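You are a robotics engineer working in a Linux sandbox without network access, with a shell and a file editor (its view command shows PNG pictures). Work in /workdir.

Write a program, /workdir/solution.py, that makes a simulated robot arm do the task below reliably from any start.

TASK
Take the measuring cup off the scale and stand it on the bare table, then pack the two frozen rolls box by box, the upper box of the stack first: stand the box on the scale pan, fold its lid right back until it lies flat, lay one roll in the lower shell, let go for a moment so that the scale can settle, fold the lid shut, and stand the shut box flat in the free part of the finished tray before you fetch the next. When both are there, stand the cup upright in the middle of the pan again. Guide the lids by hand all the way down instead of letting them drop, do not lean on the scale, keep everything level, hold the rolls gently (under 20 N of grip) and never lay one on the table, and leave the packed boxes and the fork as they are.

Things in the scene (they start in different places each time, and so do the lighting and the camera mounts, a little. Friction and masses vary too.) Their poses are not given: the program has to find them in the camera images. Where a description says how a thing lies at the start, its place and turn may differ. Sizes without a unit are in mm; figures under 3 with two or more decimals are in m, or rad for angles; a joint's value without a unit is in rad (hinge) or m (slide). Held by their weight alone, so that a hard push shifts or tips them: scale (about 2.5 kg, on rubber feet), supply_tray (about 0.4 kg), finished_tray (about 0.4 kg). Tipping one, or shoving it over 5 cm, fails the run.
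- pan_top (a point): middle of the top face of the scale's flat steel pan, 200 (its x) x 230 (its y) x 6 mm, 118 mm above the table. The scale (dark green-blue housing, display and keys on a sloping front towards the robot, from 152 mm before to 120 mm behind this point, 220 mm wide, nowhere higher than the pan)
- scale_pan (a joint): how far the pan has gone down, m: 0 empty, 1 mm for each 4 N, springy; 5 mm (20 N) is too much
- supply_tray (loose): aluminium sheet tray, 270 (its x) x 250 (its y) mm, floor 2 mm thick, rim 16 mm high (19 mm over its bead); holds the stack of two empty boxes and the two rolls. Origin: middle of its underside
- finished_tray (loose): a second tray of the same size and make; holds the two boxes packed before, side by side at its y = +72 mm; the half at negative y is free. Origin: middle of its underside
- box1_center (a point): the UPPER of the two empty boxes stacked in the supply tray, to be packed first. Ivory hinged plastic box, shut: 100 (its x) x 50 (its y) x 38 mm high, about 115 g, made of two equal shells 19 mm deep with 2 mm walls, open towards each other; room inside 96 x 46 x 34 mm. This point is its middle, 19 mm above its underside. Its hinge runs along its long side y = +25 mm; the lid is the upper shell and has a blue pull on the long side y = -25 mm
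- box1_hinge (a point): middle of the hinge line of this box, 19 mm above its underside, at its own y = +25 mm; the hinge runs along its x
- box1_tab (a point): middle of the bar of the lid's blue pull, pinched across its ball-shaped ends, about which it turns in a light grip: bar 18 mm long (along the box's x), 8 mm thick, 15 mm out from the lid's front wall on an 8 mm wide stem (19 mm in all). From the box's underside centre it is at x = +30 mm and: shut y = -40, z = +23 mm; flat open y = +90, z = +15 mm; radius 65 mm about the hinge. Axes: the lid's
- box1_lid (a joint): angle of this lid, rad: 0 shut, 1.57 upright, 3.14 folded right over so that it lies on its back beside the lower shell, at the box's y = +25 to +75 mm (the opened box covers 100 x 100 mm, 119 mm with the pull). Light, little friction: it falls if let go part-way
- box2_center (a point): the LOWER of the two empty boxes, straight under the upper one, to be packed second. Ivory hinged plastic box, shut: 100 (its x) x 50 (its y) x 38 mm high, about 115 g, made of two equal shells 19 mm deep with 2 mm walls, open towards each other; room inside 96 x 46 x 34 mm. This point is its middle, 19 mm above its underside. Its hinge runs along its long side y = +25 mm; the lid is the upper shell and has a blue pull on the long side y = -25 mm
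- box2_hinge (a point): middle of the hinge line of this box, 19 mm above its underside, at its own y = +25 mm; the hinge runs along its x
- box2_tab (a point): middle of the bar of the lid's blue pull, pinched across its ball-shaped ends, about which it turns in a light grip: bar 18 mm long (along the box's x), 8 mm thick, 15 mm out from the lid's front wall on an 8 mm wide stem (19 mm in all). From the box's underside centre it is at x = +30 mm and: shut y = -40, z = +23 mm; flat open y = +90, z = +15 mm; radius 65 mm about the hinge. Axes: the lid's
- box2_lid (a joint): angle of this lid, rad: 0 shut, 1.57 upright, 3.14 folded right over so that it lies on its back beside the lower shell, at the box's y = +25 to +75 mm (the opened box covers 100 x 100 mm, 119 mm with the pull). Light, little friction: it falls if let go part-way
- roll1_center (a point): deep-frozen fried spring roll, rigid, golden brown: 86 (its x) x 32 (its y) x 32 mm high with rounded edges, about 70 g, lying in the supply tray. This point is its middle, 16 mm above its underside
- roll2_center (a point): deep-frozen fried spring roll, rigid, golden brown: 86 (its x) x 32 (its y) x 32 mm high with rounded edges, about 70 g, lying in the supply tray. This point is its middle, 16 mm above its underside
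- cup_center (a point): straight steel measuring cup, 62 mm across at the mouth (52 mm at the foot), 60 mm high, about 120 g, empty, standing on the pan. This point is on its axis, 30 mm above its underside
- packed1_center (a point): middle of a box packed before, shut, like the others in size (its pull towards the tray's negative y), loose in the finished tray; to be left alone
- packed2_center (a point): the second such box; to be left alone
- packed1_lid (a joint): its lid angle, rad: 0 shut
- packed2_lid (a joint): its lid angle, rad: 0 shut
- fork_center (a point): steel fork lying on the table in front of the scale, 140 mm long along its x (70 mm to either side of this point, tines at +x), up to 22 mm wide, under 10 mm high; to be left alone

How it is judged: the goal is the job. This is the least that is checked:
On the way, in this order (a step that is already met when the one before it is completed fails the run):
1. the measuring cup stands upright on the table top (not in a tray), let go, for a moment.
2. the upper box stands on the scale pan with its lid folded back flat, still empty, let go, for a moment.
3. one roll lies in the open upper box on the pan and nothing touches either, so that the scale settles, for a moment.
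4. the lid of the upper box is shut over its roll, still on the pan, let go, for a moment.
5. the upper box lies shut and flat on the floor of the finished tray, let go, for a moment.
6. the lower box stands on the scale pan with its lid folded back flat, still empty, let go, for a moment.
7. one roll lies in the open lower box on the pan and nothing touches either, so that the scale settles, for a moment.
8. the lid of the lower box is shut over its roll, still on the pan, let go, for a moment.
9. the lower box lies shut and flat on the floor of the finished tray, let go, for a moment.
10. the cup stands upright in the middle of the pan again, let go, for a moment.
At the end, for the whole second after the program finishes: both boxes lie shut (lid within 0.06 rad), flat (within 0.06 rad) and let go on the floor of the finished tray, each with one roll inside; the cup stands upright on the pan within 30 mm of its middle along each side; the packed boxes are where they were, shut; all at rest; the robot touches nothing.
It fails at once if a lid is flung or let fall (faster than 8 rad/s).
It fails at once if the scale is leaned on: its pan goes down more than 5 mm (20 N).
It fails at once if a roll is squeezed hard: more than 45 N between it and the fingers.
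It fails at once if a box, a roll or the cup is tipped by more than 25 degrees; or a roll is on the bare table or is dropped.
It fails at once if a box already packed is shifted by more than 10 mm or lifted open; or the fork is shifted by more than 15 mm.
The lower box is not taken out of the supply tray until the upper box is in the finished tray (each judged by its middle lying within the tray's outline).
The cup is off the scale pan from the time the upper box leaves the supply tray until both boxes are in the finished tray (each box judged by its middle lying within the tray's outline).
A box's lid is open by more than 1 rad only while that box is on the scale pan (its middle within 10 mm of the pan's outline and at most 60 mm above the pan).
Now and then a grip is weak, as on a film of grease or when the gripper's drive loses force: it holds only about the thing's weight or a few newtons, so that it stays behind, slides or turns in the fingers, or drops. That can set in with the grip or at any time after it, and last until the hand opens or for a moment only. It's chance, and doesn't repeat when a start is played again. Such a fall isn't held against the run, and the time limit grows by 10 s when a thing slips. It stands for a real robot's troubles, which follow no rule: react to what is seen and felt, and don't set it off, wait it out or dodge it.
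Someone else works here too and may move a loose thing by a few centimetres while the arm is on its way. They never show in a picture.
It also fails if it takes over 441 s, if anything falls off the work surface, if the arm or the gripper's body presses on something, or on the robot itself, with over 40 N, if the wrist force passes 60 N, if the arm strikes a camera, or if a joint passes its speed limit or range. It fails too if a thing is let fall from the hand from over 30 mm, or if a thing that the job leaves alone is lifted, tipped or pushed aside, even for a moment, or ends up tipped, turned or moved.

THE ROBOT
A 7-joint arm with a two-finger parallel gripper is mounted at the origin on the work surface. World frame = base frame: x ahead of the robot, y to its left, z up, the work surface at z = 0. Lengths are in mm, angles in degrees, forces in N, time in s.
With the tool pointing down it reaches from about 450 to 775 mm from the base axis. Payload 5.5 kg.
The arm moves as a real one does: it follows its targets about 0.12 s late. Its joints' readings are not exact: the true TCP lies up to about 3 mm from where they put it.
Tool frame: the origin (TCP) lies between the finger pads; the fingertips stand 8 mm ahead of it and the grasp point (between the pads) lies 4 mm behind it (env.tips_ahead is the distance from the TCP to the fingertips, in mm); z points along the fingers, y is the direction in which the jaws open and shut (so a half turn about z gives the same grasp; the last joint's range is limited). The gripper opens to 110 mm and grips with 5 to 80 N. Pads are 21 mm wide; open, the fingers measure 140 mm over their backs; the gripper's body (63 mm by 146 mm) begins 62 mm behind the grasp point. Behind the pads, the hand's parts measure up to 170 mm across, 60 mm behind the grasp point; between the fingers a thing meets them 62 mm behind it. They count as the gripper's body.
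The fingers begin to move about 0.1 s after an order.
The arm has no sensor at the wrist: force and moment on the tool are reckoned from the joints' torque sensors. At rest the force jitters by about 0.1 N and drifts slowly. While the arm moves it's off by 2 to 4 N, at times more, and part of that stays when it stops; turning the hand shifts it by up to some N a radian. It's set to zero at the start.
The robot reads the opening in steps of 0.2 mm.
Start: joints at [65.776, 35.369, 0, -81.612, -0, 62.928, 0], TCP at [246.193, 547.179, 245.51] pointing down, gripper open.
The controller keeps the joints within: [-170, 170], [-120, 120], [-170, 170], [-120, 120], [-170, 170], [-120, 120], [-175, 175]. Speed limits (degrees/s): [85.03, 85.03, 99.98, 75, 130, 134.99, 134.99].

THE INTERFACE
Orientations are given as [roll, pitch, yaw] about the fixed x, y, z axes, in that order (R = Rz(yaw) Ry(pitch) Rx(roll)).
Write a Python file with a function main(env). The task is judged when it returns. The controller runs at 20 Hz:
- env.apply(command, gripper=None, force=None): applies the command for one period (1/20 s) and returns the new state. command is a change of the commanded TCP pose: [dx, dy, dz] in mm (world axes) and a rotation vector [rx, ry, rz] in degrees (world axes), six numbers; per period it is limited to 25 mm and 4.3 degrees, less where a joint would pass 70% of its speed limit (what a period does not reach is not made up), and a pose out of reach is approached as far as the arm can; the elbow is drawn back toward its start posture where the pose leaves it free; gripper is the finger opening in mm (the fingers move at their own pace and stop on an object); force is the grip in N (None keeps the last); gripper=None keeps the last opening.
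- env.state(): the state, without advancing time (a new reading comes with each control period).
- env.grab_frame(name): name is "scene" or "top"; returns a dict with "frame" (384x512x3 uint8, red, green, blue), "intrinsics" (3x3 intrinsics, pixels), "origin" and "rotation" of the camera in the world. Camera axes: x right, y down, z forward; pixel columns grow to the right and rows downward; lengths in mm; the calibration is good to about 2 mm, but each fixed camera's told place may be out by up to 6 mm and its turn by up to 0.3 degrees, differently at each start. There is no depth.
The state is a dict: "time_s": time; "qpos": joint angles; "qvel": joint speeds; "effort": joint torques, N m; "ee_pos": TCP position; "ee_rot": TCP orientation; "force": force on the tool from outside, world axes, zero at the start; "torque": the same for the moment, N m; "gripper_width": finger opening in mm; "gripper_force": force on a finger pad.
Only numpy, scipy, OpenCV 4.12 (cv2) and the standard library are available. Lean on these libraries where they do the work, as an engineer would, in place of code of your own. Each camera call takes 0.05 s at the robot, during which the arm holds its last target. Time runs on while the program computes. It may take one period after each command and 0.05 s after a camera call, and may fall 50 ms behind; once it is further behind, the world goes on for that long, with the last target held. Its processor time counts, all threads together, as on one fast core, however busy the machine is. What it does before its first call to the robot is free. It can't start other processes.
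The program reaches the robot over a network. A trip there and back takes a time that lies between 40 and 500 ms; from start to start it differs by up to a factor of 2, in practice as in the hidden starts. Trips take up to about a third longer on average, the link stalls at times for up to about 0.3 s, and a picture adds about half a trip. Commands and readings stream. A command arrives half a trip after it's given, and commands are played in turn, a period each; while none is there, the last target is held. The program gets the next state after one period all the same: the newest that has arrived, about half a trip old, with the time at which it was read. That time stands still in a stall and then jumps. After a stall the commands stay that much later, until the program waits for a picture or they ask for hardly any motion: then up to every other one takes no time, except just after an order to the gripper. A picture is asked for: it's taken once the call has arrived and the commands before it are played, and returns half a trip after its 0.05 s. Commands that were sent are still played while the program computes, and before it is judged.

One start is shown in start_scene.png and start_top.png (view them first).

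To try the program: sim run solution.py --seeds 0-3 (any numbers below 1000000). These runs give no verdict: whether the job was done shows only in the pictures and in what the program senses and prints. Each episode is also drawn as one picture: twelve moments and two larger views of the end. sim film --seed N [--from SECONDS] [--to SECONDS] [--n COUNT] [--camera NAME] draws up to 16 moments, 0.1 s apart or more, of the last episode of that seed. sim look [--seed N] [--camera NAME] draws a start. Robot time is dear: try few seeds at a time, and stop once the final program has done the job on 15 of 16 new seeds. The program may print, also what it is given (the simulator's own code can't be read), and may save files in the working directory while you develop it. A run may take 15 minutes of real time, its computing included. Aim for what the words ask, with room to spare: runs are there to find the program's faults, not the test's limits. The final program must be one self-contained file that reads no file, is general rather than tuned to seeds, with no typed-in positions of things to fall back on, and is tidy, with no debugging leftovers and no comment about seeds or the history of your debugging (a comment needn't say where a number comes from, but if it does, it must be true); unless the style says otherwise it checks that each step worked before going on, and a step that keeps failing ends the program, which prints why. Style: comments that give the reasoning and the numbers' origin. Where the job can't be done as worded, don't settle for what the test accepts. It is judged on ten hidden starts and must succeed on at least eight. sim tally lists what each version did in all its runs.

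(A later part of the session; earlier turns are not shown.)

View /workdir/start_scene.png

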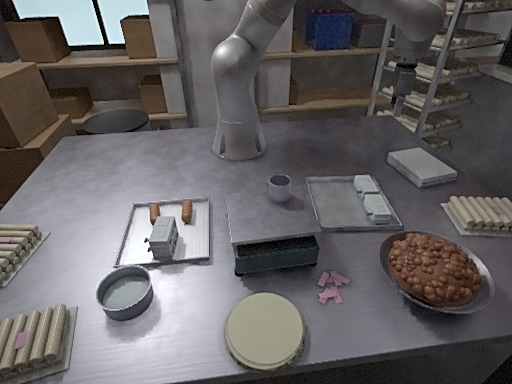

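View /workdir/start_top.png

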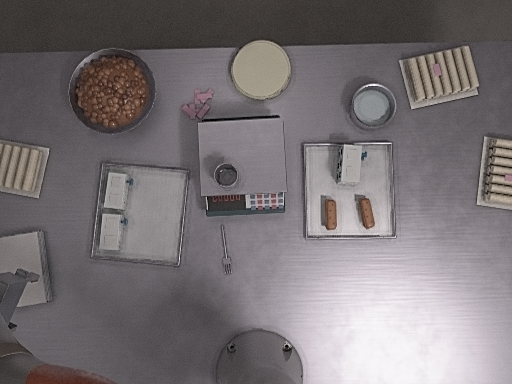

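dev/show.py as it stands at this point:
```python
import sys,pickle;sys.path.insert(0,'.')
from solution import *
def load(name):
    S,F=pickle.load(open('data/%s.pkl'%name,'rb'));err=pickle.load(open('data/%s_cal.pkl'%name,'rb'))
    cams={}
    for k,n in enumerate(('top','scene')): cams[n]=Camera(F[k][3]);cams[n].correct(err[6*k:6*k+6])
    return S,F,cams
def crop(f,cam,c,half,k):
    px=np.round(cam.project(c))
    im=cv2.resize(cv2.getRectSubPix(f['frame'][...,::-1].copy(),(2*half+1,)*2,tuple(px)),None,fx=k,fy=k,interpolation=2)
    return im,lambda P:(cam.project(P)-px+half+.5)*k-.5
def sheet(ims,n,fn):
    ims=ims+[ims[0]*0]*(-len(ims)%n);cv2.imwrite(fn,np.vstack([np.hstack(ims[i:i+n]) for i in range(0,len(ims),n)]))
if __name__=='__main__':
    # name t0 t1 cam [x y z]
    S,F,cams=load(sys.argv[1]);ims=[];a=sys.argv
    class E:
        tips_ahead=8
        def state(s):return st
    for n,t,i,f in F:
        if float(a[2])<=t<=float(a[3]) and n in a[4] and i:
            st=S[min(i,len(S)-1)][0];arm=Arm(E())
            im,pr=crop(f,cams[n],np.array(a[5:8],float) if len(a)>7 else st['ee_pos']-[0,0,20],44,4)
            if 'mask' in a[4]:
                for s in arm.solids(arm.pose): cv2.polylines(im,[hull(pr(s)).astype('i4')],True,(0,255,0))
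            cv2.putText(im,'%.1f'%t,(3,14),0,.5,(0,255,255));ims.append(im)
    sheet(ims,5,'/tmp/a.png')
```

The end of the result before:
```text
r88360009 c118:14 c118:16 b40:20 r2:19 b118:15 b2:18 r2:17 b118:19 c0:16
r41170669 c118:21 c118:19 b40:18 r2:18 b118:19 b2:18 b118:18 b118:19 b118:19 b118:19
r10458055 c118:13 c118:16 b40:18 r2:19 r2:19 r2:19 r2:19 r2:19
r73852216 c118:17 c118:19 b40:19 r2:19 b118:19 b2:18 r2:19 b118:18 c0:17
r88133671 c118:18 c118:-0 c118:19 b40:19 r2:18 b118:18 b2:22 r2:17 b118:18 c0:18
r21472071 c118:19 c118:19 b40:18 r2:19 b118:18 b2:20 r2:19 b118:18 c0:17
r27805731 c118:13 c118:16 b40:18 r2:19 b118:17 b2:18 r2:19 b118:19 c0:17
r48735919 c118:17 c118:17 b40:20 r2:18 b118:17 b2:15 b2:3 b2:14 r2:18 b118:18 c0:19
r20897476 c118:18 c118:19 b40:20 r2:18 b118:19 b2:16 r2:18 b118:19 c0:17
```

```bash
cd /workdir; cat > dev/inj_move.py <<'E'

# emulate "someone moved it": corrupt the belief once per kind, just before the approach
_seen=set();_rng=np.random.default_rng()
def _shove(t,key):
    if key in _seen: return
    _seen.add(key);a=_rng.uniform(0,6.28);d=_rng.uniform(20,38)
    t.pose=t.pose._replace(x=t.pose.x+d*np.cos(a),y=t.pose.y+d*np.sin(a));print('INJECT',key,round(d*np.cos(a)),round(d*np.sin(a)))
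_pick,_swing,_cal=Job.pick,Job.swing_lid,Job.carry_and_look
def pick(s,t,**k): _shove(t,(t.name[-4:],t.pose.z>100));return _pick(s,t,**k)
def swing(s,b): _shove(b,('lid',b.shape is OPEN_BOX));return _swing(s,b)
Job.pick,Job.swing_lid=pick,swing
E
cat > dev/inj_drop.py <<'E'

# emulate a fall in mid-carry: open the fingers for a moment, once for each kind of thing
_seen=set();_carry,_step=Job.carry,Arm.step;_rng=np.random.default_rng()
def carry(s,place,*a):
    t=s.held[0];key=(t.name[-3:],place.z>100)
    if key not in _seen and key in KEYS:
        _seen.add(key);s.arm.fuse=int(_rng.integers(10,36));print('INJECT',key,s.arm.fuse)
    try: return _carry(s,place,*a)
    finally:
        if getattr(s.arm,'fuse',-9)>-9: s.arm.fuse=-9;_step(s.arm,gripper=s.arm.opening)
def step(a,target=None,**g):
    f=getattr(a,'fuse',-9)
    if f>-9:
        a.fuse-=1
        if f==0:g={'gripper':a.width+8}
        if f==-5:g={'gripper':a.opening}
    return _step(a,target,**g)
Job.carry,Arm.step=carry,step
KEYS=[('box',True),('oll',True),('box',False),('cup',True)]
E
cat solution.py dev/log.py dev/tail.py dev/inj_move.py > dev/m.py; cat solution.py dev/log.py dev/tail.py dev/inj_drop.py > dev/d.py
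sim run dev/m.py --seeds 7 > /tmp/o3.txt; sim run dev/d.py --seeds 8-9 > /tmp/o4.txt;  grep -v '   lid \|   grip\|   locate\|rise\|anchor\|lower T' /tmp/o3.txt | cut -c1-150;  grep -v '   lid \|   grip\|there?\|rise\|anchor\|locate packed' /tmp/o4.txt | cut -c1-150
```

```text
seed 7: ran (322.86 s, 6.85 s of it while the program computed)
  peaks (forces smoothed over 0.04 s; joint_speed as a share of its limit): {'wrist_N': 10.99, 'joint_speed': 0.6}
  printed:
      7.1 s     z error 1.52
      7.7 s  height gauged
    INJECT ('cup', np.True_) -1 -21
      9.0 s     there? cup near [-0.3  5.8  0.   0. ] 0.89 best [ 3.3 19.4  0.   0. ] 2.51 seen 0.76
     11.3 s  (cameras gauged) the cup has moved
     15.2 s     there? cup near [-1.1  0.   0.   0. ] 2.38 best [-1.1  0.   0.   0. ] 2.38 seen 0.80
     28.4 s  cameras gauged
     30.8 s     there? cup near [0.  0.3 0.  0. ] 2.00 best [0.  0.3 0.  0. ] 2.00 seen 1.00
     49.0 s  cup on the table
    INJECT (' box', np.False_) -23 -19
     52.5 s     there? upper box near [-3.3  5.8  0.   6. ] 1.06 best [21.7 19.4  0.   1.4] 3.37 seen 1.00
     54.7 s  (upper box on the pan) the upper box has moved
     59.6 s     there? upper box near [-3.6 -0.8  0.   0. ] 3.18 best [-3.6 -0.8  0.   0. ] 3.18 seen 1.00
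     76.4 s  upper box on the pan
    INJECT ('lid', False) -30 4
     81.6 s     there? upper box near [ 5.8 -1.1  0.  -3.7] 1.65 best [30.3 -3.3  0.  -3.4] 3.49 seen 0.90
     84.0 s  (lid open) the upper box has moved
     89.2 s     there? upper box near [ 0.  -0.3  0.  -2. ] 3.52 best [ 0.  -0.3  0.  -2. ] 3.52 seen 0.96
    101.9 s  lid open
    101.9 s     roll in box -13.6 -14.0 skew -0.4 score 0.14
    INJECT ('roll', False) -29 17
    106.7 s     there? roll near [ 5.8 -5.8  0.  -7.3] 1.89 best [ 26.7 -16.7   0.    2.1] 2.84 seen 0.82
    108.7 s  (roll in the box) the roll has moved
    111.0 s     roll in box -13.2 -14.3 skew -0.8 score 0.13
    114.2 s     there? roll near [1.7 0.3 0.  4.2] 2.93 best [1.7 0.3 0.  4.2] 2.93 seen 0.85
    122.5 s     there? upper box near [ 1.9 -0.6  0.   0.5] 3.55 best [ 1.9 -0.6  0.   0.5] 3.55 seen 0.81
    132.7 s     roll in box -0.6 1.1 skew 0.0 score 2.90
    132.7 s  roll in the box
    INJECT ('lid', True) 9 19
    136.1 s     there? upper box near [-3.1 -3.3  0.   5.3] 1.42 best [-12.5 -18.3   0.   -2.1] 3.31 seen 1.00
    138.6 s  (lid shut) the upper box has moved
    144.2 s     there? upper box near [-3.9  0.3  0.  -1.8] 3.24 best [-3.9  0.3  0.  -1.8] 3.24 seen 1.00
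    156.6 s  lid shut
    INJECT (' box', np.True_) -4 35
    161.4 s     there? upper box near [ 2.2  5.3  0.  -1.4] 0.63 best [  3.6 -35.8   0.    1.7] 3.45 seen 1.00
    163.2 s  (upper box in the finished tray) the upper box has moved
    171.9 s     there? upper box near [ 0.8 -0.3  0.  -0.3] 3.46 best [ 0.8 -0.3  0.  -0.3] 3.46 seen 1.00
    180.2 s     there? packed box near [1.1 0.  0.  0. ] 3.41 best [1.1 0.  0.  0. ] 3.41 seen 0.92
    189.9 s  upper box in the finished tray
    194.8 s     there? lower box near [-0.6  0.3  0.   0.9] 3.33 best [-0.6  0.3  0.   0.9] 3.33 seen 1.00
    211.4 s  lower box on the pan
    216.6 s     there? lower box near [0.  0.  0.  0.3] 3.53 best [0.  0.  0.  0.3] 3.53 seen 1.00
    229.2 s  lid open
    229.2 s     roll in box -12.6 -14.1 skew -1.3 score 0.14
    234.6 s     there? roll near [-1.4  0.   0.   5.6] 2.82 best [-1.4  0.   0.   5.6] 2.82 seen 0.95
    243.3 s     there? lower box near [3.1 0.  0.  1.1] 3.45 best [3.1 0.  0.  1.1] 3.45 seen 0.81
    253.2 s     roll in box -1.7 1.0 skew 0.0 score 2.89
    253.2 s  roll in the box
    256.6 s     there? lower box near [1.7 0.  0.  0. ] 3.02 best [-5.   0.6  0.  -2.8] 3.04 seen 1.00
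    269.0 s  lid shut
    274.0 s     there? lower box near [ 1.4 -0.8  0.  -0.9] 3.47 best [ 1.4 -0.8  0.  -0.9] 3.47 seen 1.00
    282.1 s     there? packed box near [-0.3  0.   0.  -0.9] 3.32 best [-0.3  0.   0.  -0.9] 3.32 seen 1.00
    282.1 s     there? packed box near [ 0.   0.3  0.  -0.3] 3.30 best [ 0.   0.3  0.  -0.3] 3.30 seen 1.00
    282.1 s     there? upper box near [-0.3  0.3  0.   0.9] 3.30 best [-0.3  0.3  0.   0.9] 3.30 seen 1.00
    291.9 s  lower box in the finished tray
    INJECT ('cup', False) -20 -2
    297.1 s     there? cup near [5.8 5.3 0.  0. ] 0.47 best [23.1  4.2  0.   0. ] 1.13 seen 1.00
    299.0 s  (cup on the pan) the cup has moved
    303.5 s     there? cup near [2.5 2.2 0.  0. ] 1.05 best [2.5 2.2 0.  0. ] 1.05 seen 1.00
    320.1 s  cup on the pan
    log r25689142
seed 7 drawn, picture: /workdir/pics/film_28_7.png
1 run
seed 8: ran (227.9 s, 6.41 s of it while the program computed)
  peaks (forces smoothed over 0.04 s; joint_speed as a share of its limit): {'wrist_N': 16.35, 'joint_speed': 0.6}
  printed:
      7.7 s     z error 1.34
      8.4 s  height gauged
     21.1 s     lower True -0.1 push 2.6
     22.6 s  (cameras gauged) the cup is not held fast
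     35.9 s     lower True -0.2 push 2.8
     37.4 s  (cameras gauged) the cup is not held fast
     48.5 s     lower True -0.3 push 2.8
     51.8 s     locate cup (678.0, 65.4, 118.0; 0.0 deg) 1.64 was (677.7, 64.9, 118.0; 0.0 deg)
     51.8 s  cameras gauged
     51.8 s     locate cup (677.7, 66.1, 118.0; 0.0 deg) 1.65 was (677.7, 66.1, 118.0; 0.0 deg)
     67.1 s     lower False -1.9 push 0.5
     68.5 s  (cup on the table) the cup is not held fast
     70.8 s     locate cup (677.4, 64.9, 118.0; 0.0 deg) 2.30 was (677.7, 66.1, 118.0; 0.0 deg)
     88.9 s     lower True -0.5 push 3.2
     91.6 s     locate cup (214.3, 474.2, 0.0; 0.0 deg) 1.60 was (211.5, 475.0, 0.0; 0.0 deg)
     91.6 s  cup on the table
     91.6 s     locate upper box (523.0, 325.7, 40.0; -5.0 deg) 2.54 was (523.3, 325.4, 40.0; -7.0 deg)
    INJECT ('box', np.True_) 25
    135.4 s  (upper box on the pan) the arm does not follow
    INJECT ('box', np.False_) 21
    137.2 s  (upper box on the pan) it slipped out of the fingers at (560.1, 262.1, 148.0; -3.1 deg)
    139.9 s     locate upper box (548.9, 220.2, 2.0; -12.4 deg) 2.69 was (523.0, 325.7, 40.0; -5.0 deg)
    161.6 s  (upper box on the pan) no firm grip: 57.8 mm wide, 7.9 N
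    165.8 s     locate upper box (552.3, 222.7, 2.0; -4.2 deg) 2.67 was (548.9, 220.2, 2.0; -12.4 deg)
    194.6 s     lower False -1.9 push 0.4
    197.6 s     locate upper box (632.5, -5.6, 118.0; 5.0 deg) 2.52 was (630.6, -5.3, 118.0; 3.9 deg)
    197.6 s  upper box on the pan
    213.6 s  lid open
    213.6 s     roll in box 0.3 -10.1 skew 2.3 score 0.20
    213.6 s     locate roll (384.7, 202.7, 2.0; 11.8 deg) 0.14 was (392.8, 258.3, 2.0; 0.7 deg)
    213.6 s  (roll in the box) cannot see the roll standing level anywhere near
    216.5 s     roll in box -0.2 -10.3 skew 2.1 score 0.19
    216.5 s     locate roll (377.0, 203.5, 2.0; -18.4 deg) 0.14 was (392.8, 258.3, 2.0; 0.7 deg)
    216.5 s  (roll in the box) cannot see the roll standing level anywhere near
    219.2 s     roll in box -3.3 -9.8 skew -1.9 score 0.19
    219.2 s     locate roll (377.5, 201.3, 2.0; -18.0 deg) 0.14 was (392.8, 258.3, 2.0; 0.7 deg)
    219.2 s  (roll in the box) cannot see the roll standing level anywhere near
    222.0 s     roll in box 4.3 -12.1 skew -0.2 score 0.19
    222.0 s     locate roll (380.0, 204.9, 2.0; 17.4 deg) 0.14 was (392.8, 258.3, 2.0; 0.7 deg)
    222.0 s  (roll in the box) cannot see the roll standing level anywhere near
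    224.7 s     roll in box 11.9 -4.1 skew 10.2 score 0.19
    224.7 s     locate roll (520.4, 65.4, 2.0; -85.3 deg) 1.78 was (392.8, 258.3, 2.0; 0.7 deg)
    Stopped: the roll lies too close to the scale for the hand
    log r10096301
seed 9: stopped at 86.58 s: the force at the wrist passed 60 N (86.58 s, 0.95 s of it while the program computed)
  peaks (forces smoothed over 0.04 s; joint_speed as a share of its limit): {'wrist_N': 61.69, 'joint_speed': 0.52}
  printed:
      7.0 s     z error 1.49
      7.7 s  height gauged
     17.8 s     lower True -0.1 push 2.2
     21.1 s     locate cup (529.9, 94.5, 118.0; 0.0 deg) 2.48 was (529.4, 93.9, 118.0; 0.0 deg)
     21.1 s  cameras gauged
     21.1 s     locate cup (529.4, 94.3, 118.0; 0.0 deg) 2.49 was (529.4, 94.3, 118.0; 0.0 deg)
     37.6 s     lower True -0.3 push 3.7
     40.4 s     locate cup (220.4, 429.1, 0.0; 0.0 deg) 3.07 was (217.9, 427.7, 0.0; 0.0 deg)
     40.4 s  cup on the table
     40.4 s     locate upper box (571.3, 377.9, 40.0; -0.7 deg) 3.40 was (562.4, 378.1, 40.0; -0.4 deg)
    INJECT ('box', np.True_) 25
     84.0 s  (upper box on the pan) the arm does not follow
    INJECT ('box', np.False_) 35
    Traceback (most recent call last):
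      File "/workdir/dev/d.py", line 1170, in main
        job=Job(env);job.run()
                     ~~~~~~~^^
      File "/workdir/dev/d.py", line 1141, in run
        self.attempt("%s on the pan" % box.name, self.box_to_pan, box)
        ~~~~~~~~~~~~^^^^^^^^^^^^^^^^^^^^^^^^^^^^^^^^^^^^^^^^^^^^^^^^^^
      File "/workdir/dev/d.py", line 861, in attempt
        self.set_down(self.held[0].pose)
        ~~~~~~~~~~~~~^^^^^^^^^^^^^^^^^^^
      File "/workdir/dev/d.py", line 956, in set_down
        arm.move(hand.shifted(z=above), speed=80.0, ramp=0.3)
        ~~~~~~~~^^^^^^^^^^^^^^^^^^^^^^^^^^^^^^^^^^^^^^^^^^^^^
      File "/workdir/dev/d.py", line 497, in move
        self.step(target)
        ~~~~~~~~~^^^^^^^^
      File "/workdir/dev/d.py", line 1193, in step
        return _step(a,target,**g)
      File "/workdir/dev/d.py", line 464, in step
        self.state = self.env.apply(command, **grip)
                     ~~~~~~~~~~~~~~^^^^^^^^^^^^^^^^^
      File "/workdir/dev/d.py", line 1160, in apply
        st=s.e.apply(c,gripper=gripper,force=force);s.cmd=s.cmd+c;s.S.append((st,s.cmd,gripper,force));s.t=st['time_s'];return st
    Over: ended
    
    log r92604446
seed 8 drawn, picture: /workdir/pics/film_30_8.png
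seed 9 drawn, picture: /workdir/pics/film_30_9.png
2 run
```

```bash
cd /workdir; grep -n 'rise\|grip \|anchor' /tmp/o4.txt | cut -c1-140; python3 - <<'E'
import pickle,numpy as np
np.set_printoptions(precision=1,suppress=True,linewidth=200)
for n,a,b in(('r92604446',50,55.5),('r10096301',101,106)):
    S,F=pickle.load(open('data/%s.pkl'%n,'rb'));p0=np.array([246.19,547.18,245.51])
    for k,(st,c,g,f) in enumerate(S):
        if a<st['time_s']<b and (k%5==0 or g):print(round(st['time_s'],2),st['ee_pos'],p0+c[:3],st['force'],round(st['gripper_width'],1),round(st['gripper_force'],1),g)
    print()
E
sim film --seed 9 --from 50 --to 54 --n 6
```

```text
7:     13.6 s     grip 62.0 8.0 (0.0, 0.0, 38.0; 90.0 deg) 106.0
8:     15.3 s     rise 10.7
12:     28.2 s     grip 62.0 8.0 (0.0, 0.0, 38.0; 90.0 deg) 106.0
13:     30.1 s     rise 10.7
17:     43.0 s     grip 62.0 8.0 (0.0, 0.0, 38.0; 90.0 deg) 106.0
18:     44.8 s     rise 11.7
21:     51.8 s     anchor [(array([ 0. , -0.3]), 1.59), (array([ 1.1, -0.8]), 1.72)]
25:     57.8 s     grip 61.7 8.0 (0.0, 0.0, 38.0; 0.0 deg) 106.0
26:     59.7 s     rise -0.0
31:     76.7 s     grip 60.3 8.0 (0.0, 0.0, 38.0; 0.0 deg) 106.0
32:     78.5 s     rise 17.1
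38:     98.6 s     grip 50.3 7.9 (0.0, 0.0, 5.0; 0.0 deg) 84.0
39:    100.4 s     rise 18.1
49:    184.3 s     grip 54.0 8.0 (0.0, 0.0, 5.0; 0.0 deg) 84.0
50:    186.1 s     rise 17.3
53:    197.6 s     anchor [(array([ 1.6, -0.7]), 2.9), (array([ 2.2, -0.4]), 2.15)]
57:    204.8 s     grip 16.9 5.0
92:     12.6 s     grip 62.4 8.0 (0.0, 0.0, 38.0; 90.0 deg) 106.0
93:     14.5 s     rise 16.1
96:     21.1 s     anchor [(array([ 0.8, -0.6]), 2.37), (array([-0.6, -0.6]), 2.61)]
100:     26.7 s     grip 61.0 8.0 (0.0, 0.0, 38.0; 0.0 deg) 106.0
101:     28.4 s     rise 18.4
107:     47.3 s     grip 50.1 8.0 (0.0, 0.0, 5.0; 0.0 deg) 84.0
108:     49.0 s     rise 19.2
50.24 [571.3 377.3 111.5] [579.1 332.3 157.5] [-2.7 -1.2 -3.8] 50.1 8.0 None
50.5 [575.8 354.5 151.1] [585.4 270.2 157.5] [-2.1  0.  -1.2] 50.1 8.0 None
50.75 [583.3 298.7 157.4] [585.3 207.8 157.5] [-2.9 -1.1 -2.5] 50.1 8.0 None
50.85 [585.2 273.9 157.4] [583.4 182.9 157.5] [-3.2 -4.1 -2.8] 50.1 8.0 58.094
50.99 [586.2 240.4 157.4] [578.5 145.8 157.5] [-2.4 -1.  -3.5] 50.1 8.0 None
51.09 [585.7 215.6 157.4] [573.9 121.3 157.5] [-2.8 -2.1 -2.1] 50.1 8.0 43.0
51.24 [583.  178.3 157.5] [564.9  85.  157.5] [-2.4 -1.4 -2. ] 56.1 0.0 None
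51.49 [573.  116.7 157.5] [551.8  43.  157.5] [-2.6 -1.7 -1.3] 49.9 8.0 None
51.74 [558.   61.2 157.5] [549.3  35.8 155.5] [-3.8 -2.5 -1.8] 49.9 8.0 None
52.0 [549.8  37.  157.4] [549.3  35.8 147. ] [-2.6 -3.   0. ] 49.9 8.0 None
52.22 [549.6  35.9 152.4] [549.3  35.8 146.5] [-3.  -1.9 12.8] 49.9 8.0 None
52.48 [549.6  35.9 147.1] [549.3  35.8 146.5] [-2.7 -0.9 13. ] 49.9 8.0 None
52.74 [549.6  35.9 146.9] [549.3  35.8 146.5] [-2.9 -1.1 13.1] 49.9 8.0 None
53.0 [549.6  35.9 146.9] [549.3  35.8 146.5] [-2.7 -1.1 13.2] 49.9 8.0 None
53.24 [549.6  35.9 146.9] [549.3  35.8 146.5] [-2.7 -1.1 13. ] 49.9 8.0 None
53.48 [549.6  35.9 146.9] [549.3  35.8 146.5] [-2.8 -1.1 13. ] 49.9 8.0 None
53.73 [549.6  35.9 146.9] [549.3  35.8 146.5] [-3.1 -1.2 13. ] 49.9 8.0 None
53.98 [549.6  35.9 146.9] [549.3  35.8 146.5] [-2.9 -1.1 13.1] 49.9 8.0 None
54.24 [549.6  35.9 146.9] [549.3  35.8 145.2] [-2.9 -1.2 13.2] 49.9 8.0 None
54.49 [549.7  35.9 146.5] [549.3  35.8 144.6] [-2.8 -1.  13.2] 49.9 8.0 None
54.75 [549.7  35.9 145.2] [549.3  35.8 143.2] [-2.3 -1.4 13.6] 49.9 8.0 None
54.98 [549.7  35.9 144.5] [549.3  35.8 142.5] [-2.3 -1.4 13.3] 49.9 8.0 None
55.23 [549.7  35.9 143.5] [549.3  35.8 141.3] [-2.5 -1.6 13.3] 49.9 8.0 None
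55.48 [549.7  35.9 142.4] [549.3  35.8 140.4] [-1.8 -1.  13.4] 50.1 8.0 None

101.15 [523.  325.7  72.3] [523.  325.7  95.8] [-2.1  6.5 -1.6] 50.3 7.9 None
101.38 [522.8 325.6  76.6] [528.7 316.7 143. ] [-2.2  6.9 -3.2] 50.3 7.9 None
101.63 [523.2 325.2 111.4] [553.  275.3 157.3] [-2.1  7.6 -2.1] 50.3 7.9 None
101.89 [535.  306.8 150.3] [580.3 219.2 157.3] [-2.6  7.5 -0. ] 50.3 7.9 None
102.16 [563.9 254.6 157.2] [601.8 160.6 157.3] [-3.5  7.4 -1.6] 50.3 7.9 None
102.21 [569.4 243.4 157.3] [605.4 148.6 157.3] [-1.8  6.5 -0.8] 50.3 7.9 58.336
102.4 [588.3 199.5 157.3] [617.4 100.2 157.3] [-2.4  8.1 -1.1] 50.3 7.9 None
102.45 [592.7 187.8 157.3] [619.8  87.9 157.3] [-2.1  6.  -1.1] 50.3 7.9 43.0
102.63 [606.7 144.2 157.3] [626.8  38.5 157.3] [-1.7  6.  -0.3] 56.4 0.0 None
102.89 [620.9  81.3 157.3] [630.3  -0.5 157.3] [-1.6  6.8 -0.2] 49.9 8.0 None
103.16 [628.7  20.4 157.3] [630.6  -5.3 155.3] [-1.9  5.3  0.9] 49.9 8.0 None
103.4 [630.5  -3.9 157.3] [630.6  -5.3 146.8] [-1.6  4.7  0.4] 49.9 8.0 None
103.65 [630.8  -5.2 152.6] [630.6  -5.3 146.3] [-3.5  6.8 14.7] 49.9 8.0 None
103.9 [630.9  -5.1 147.1] [630.6  -5.3 146.3] [-2.3  8.8 13.9] 49.9 8.0 None
104.15 [630.9  -5.1 146.9] [630.6  -5.3 146.3] [-2.8  8.9 14.6] 49.9 8.0 None
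104.39 [630.9  -5.1 146.9] [630.6  -5.3 146.3] [-2.9  8.9 14.6] 49.9 8.0 None
104.66 [630.9  -5.1 146.9] [630.6  -5.3 146.3] [-2.8  8.9 14.6] 49.9 8.0 None
104.9 [630.9  -5.1 146.9] [630.6  -5.3 146.3] [-2.9  8.9 14.6] 49.9 8.0 None
105.16 [630.9  -5.1 146.9] [630.6  -5.3 146.3] [-3.   8.7 14.7] 49.9 8.0 None
105.38 [630.9  -5.1 146.9] [630.6  -5.3 146.3] [-2.8  9.  14.6] 49.9 8.0 None
105.66 [630.9  -5.1 146.9] [630.6  -5.3 145. ] [-3.   8.8 14.5] 49.9 8.0 None
105.9 [630.9  -5.2 146.7] [630.6  -5.3 144.7] [-3.6  8.6 15.5] 49.9 8.0 None

picture: /workdir/pics/part_1_9.png
```

View /workdir/pics/film_30_8.png

```bash
cd /workdir; python3 dev/show.py r10096301 13 16 scenemask; cp /tmp/a.png /tmp/b.png; python3 dev/show.py r10096301 139 214 top 480 280 20;  python3 -c "
import cv2,numpy as np
cv2.imwrite('/tmp/a.png',np.vstack([cv2.imread('/tmp/b.png'),cv2.imread('/tmp/a.png')]))"
```

View /tmp/a.png

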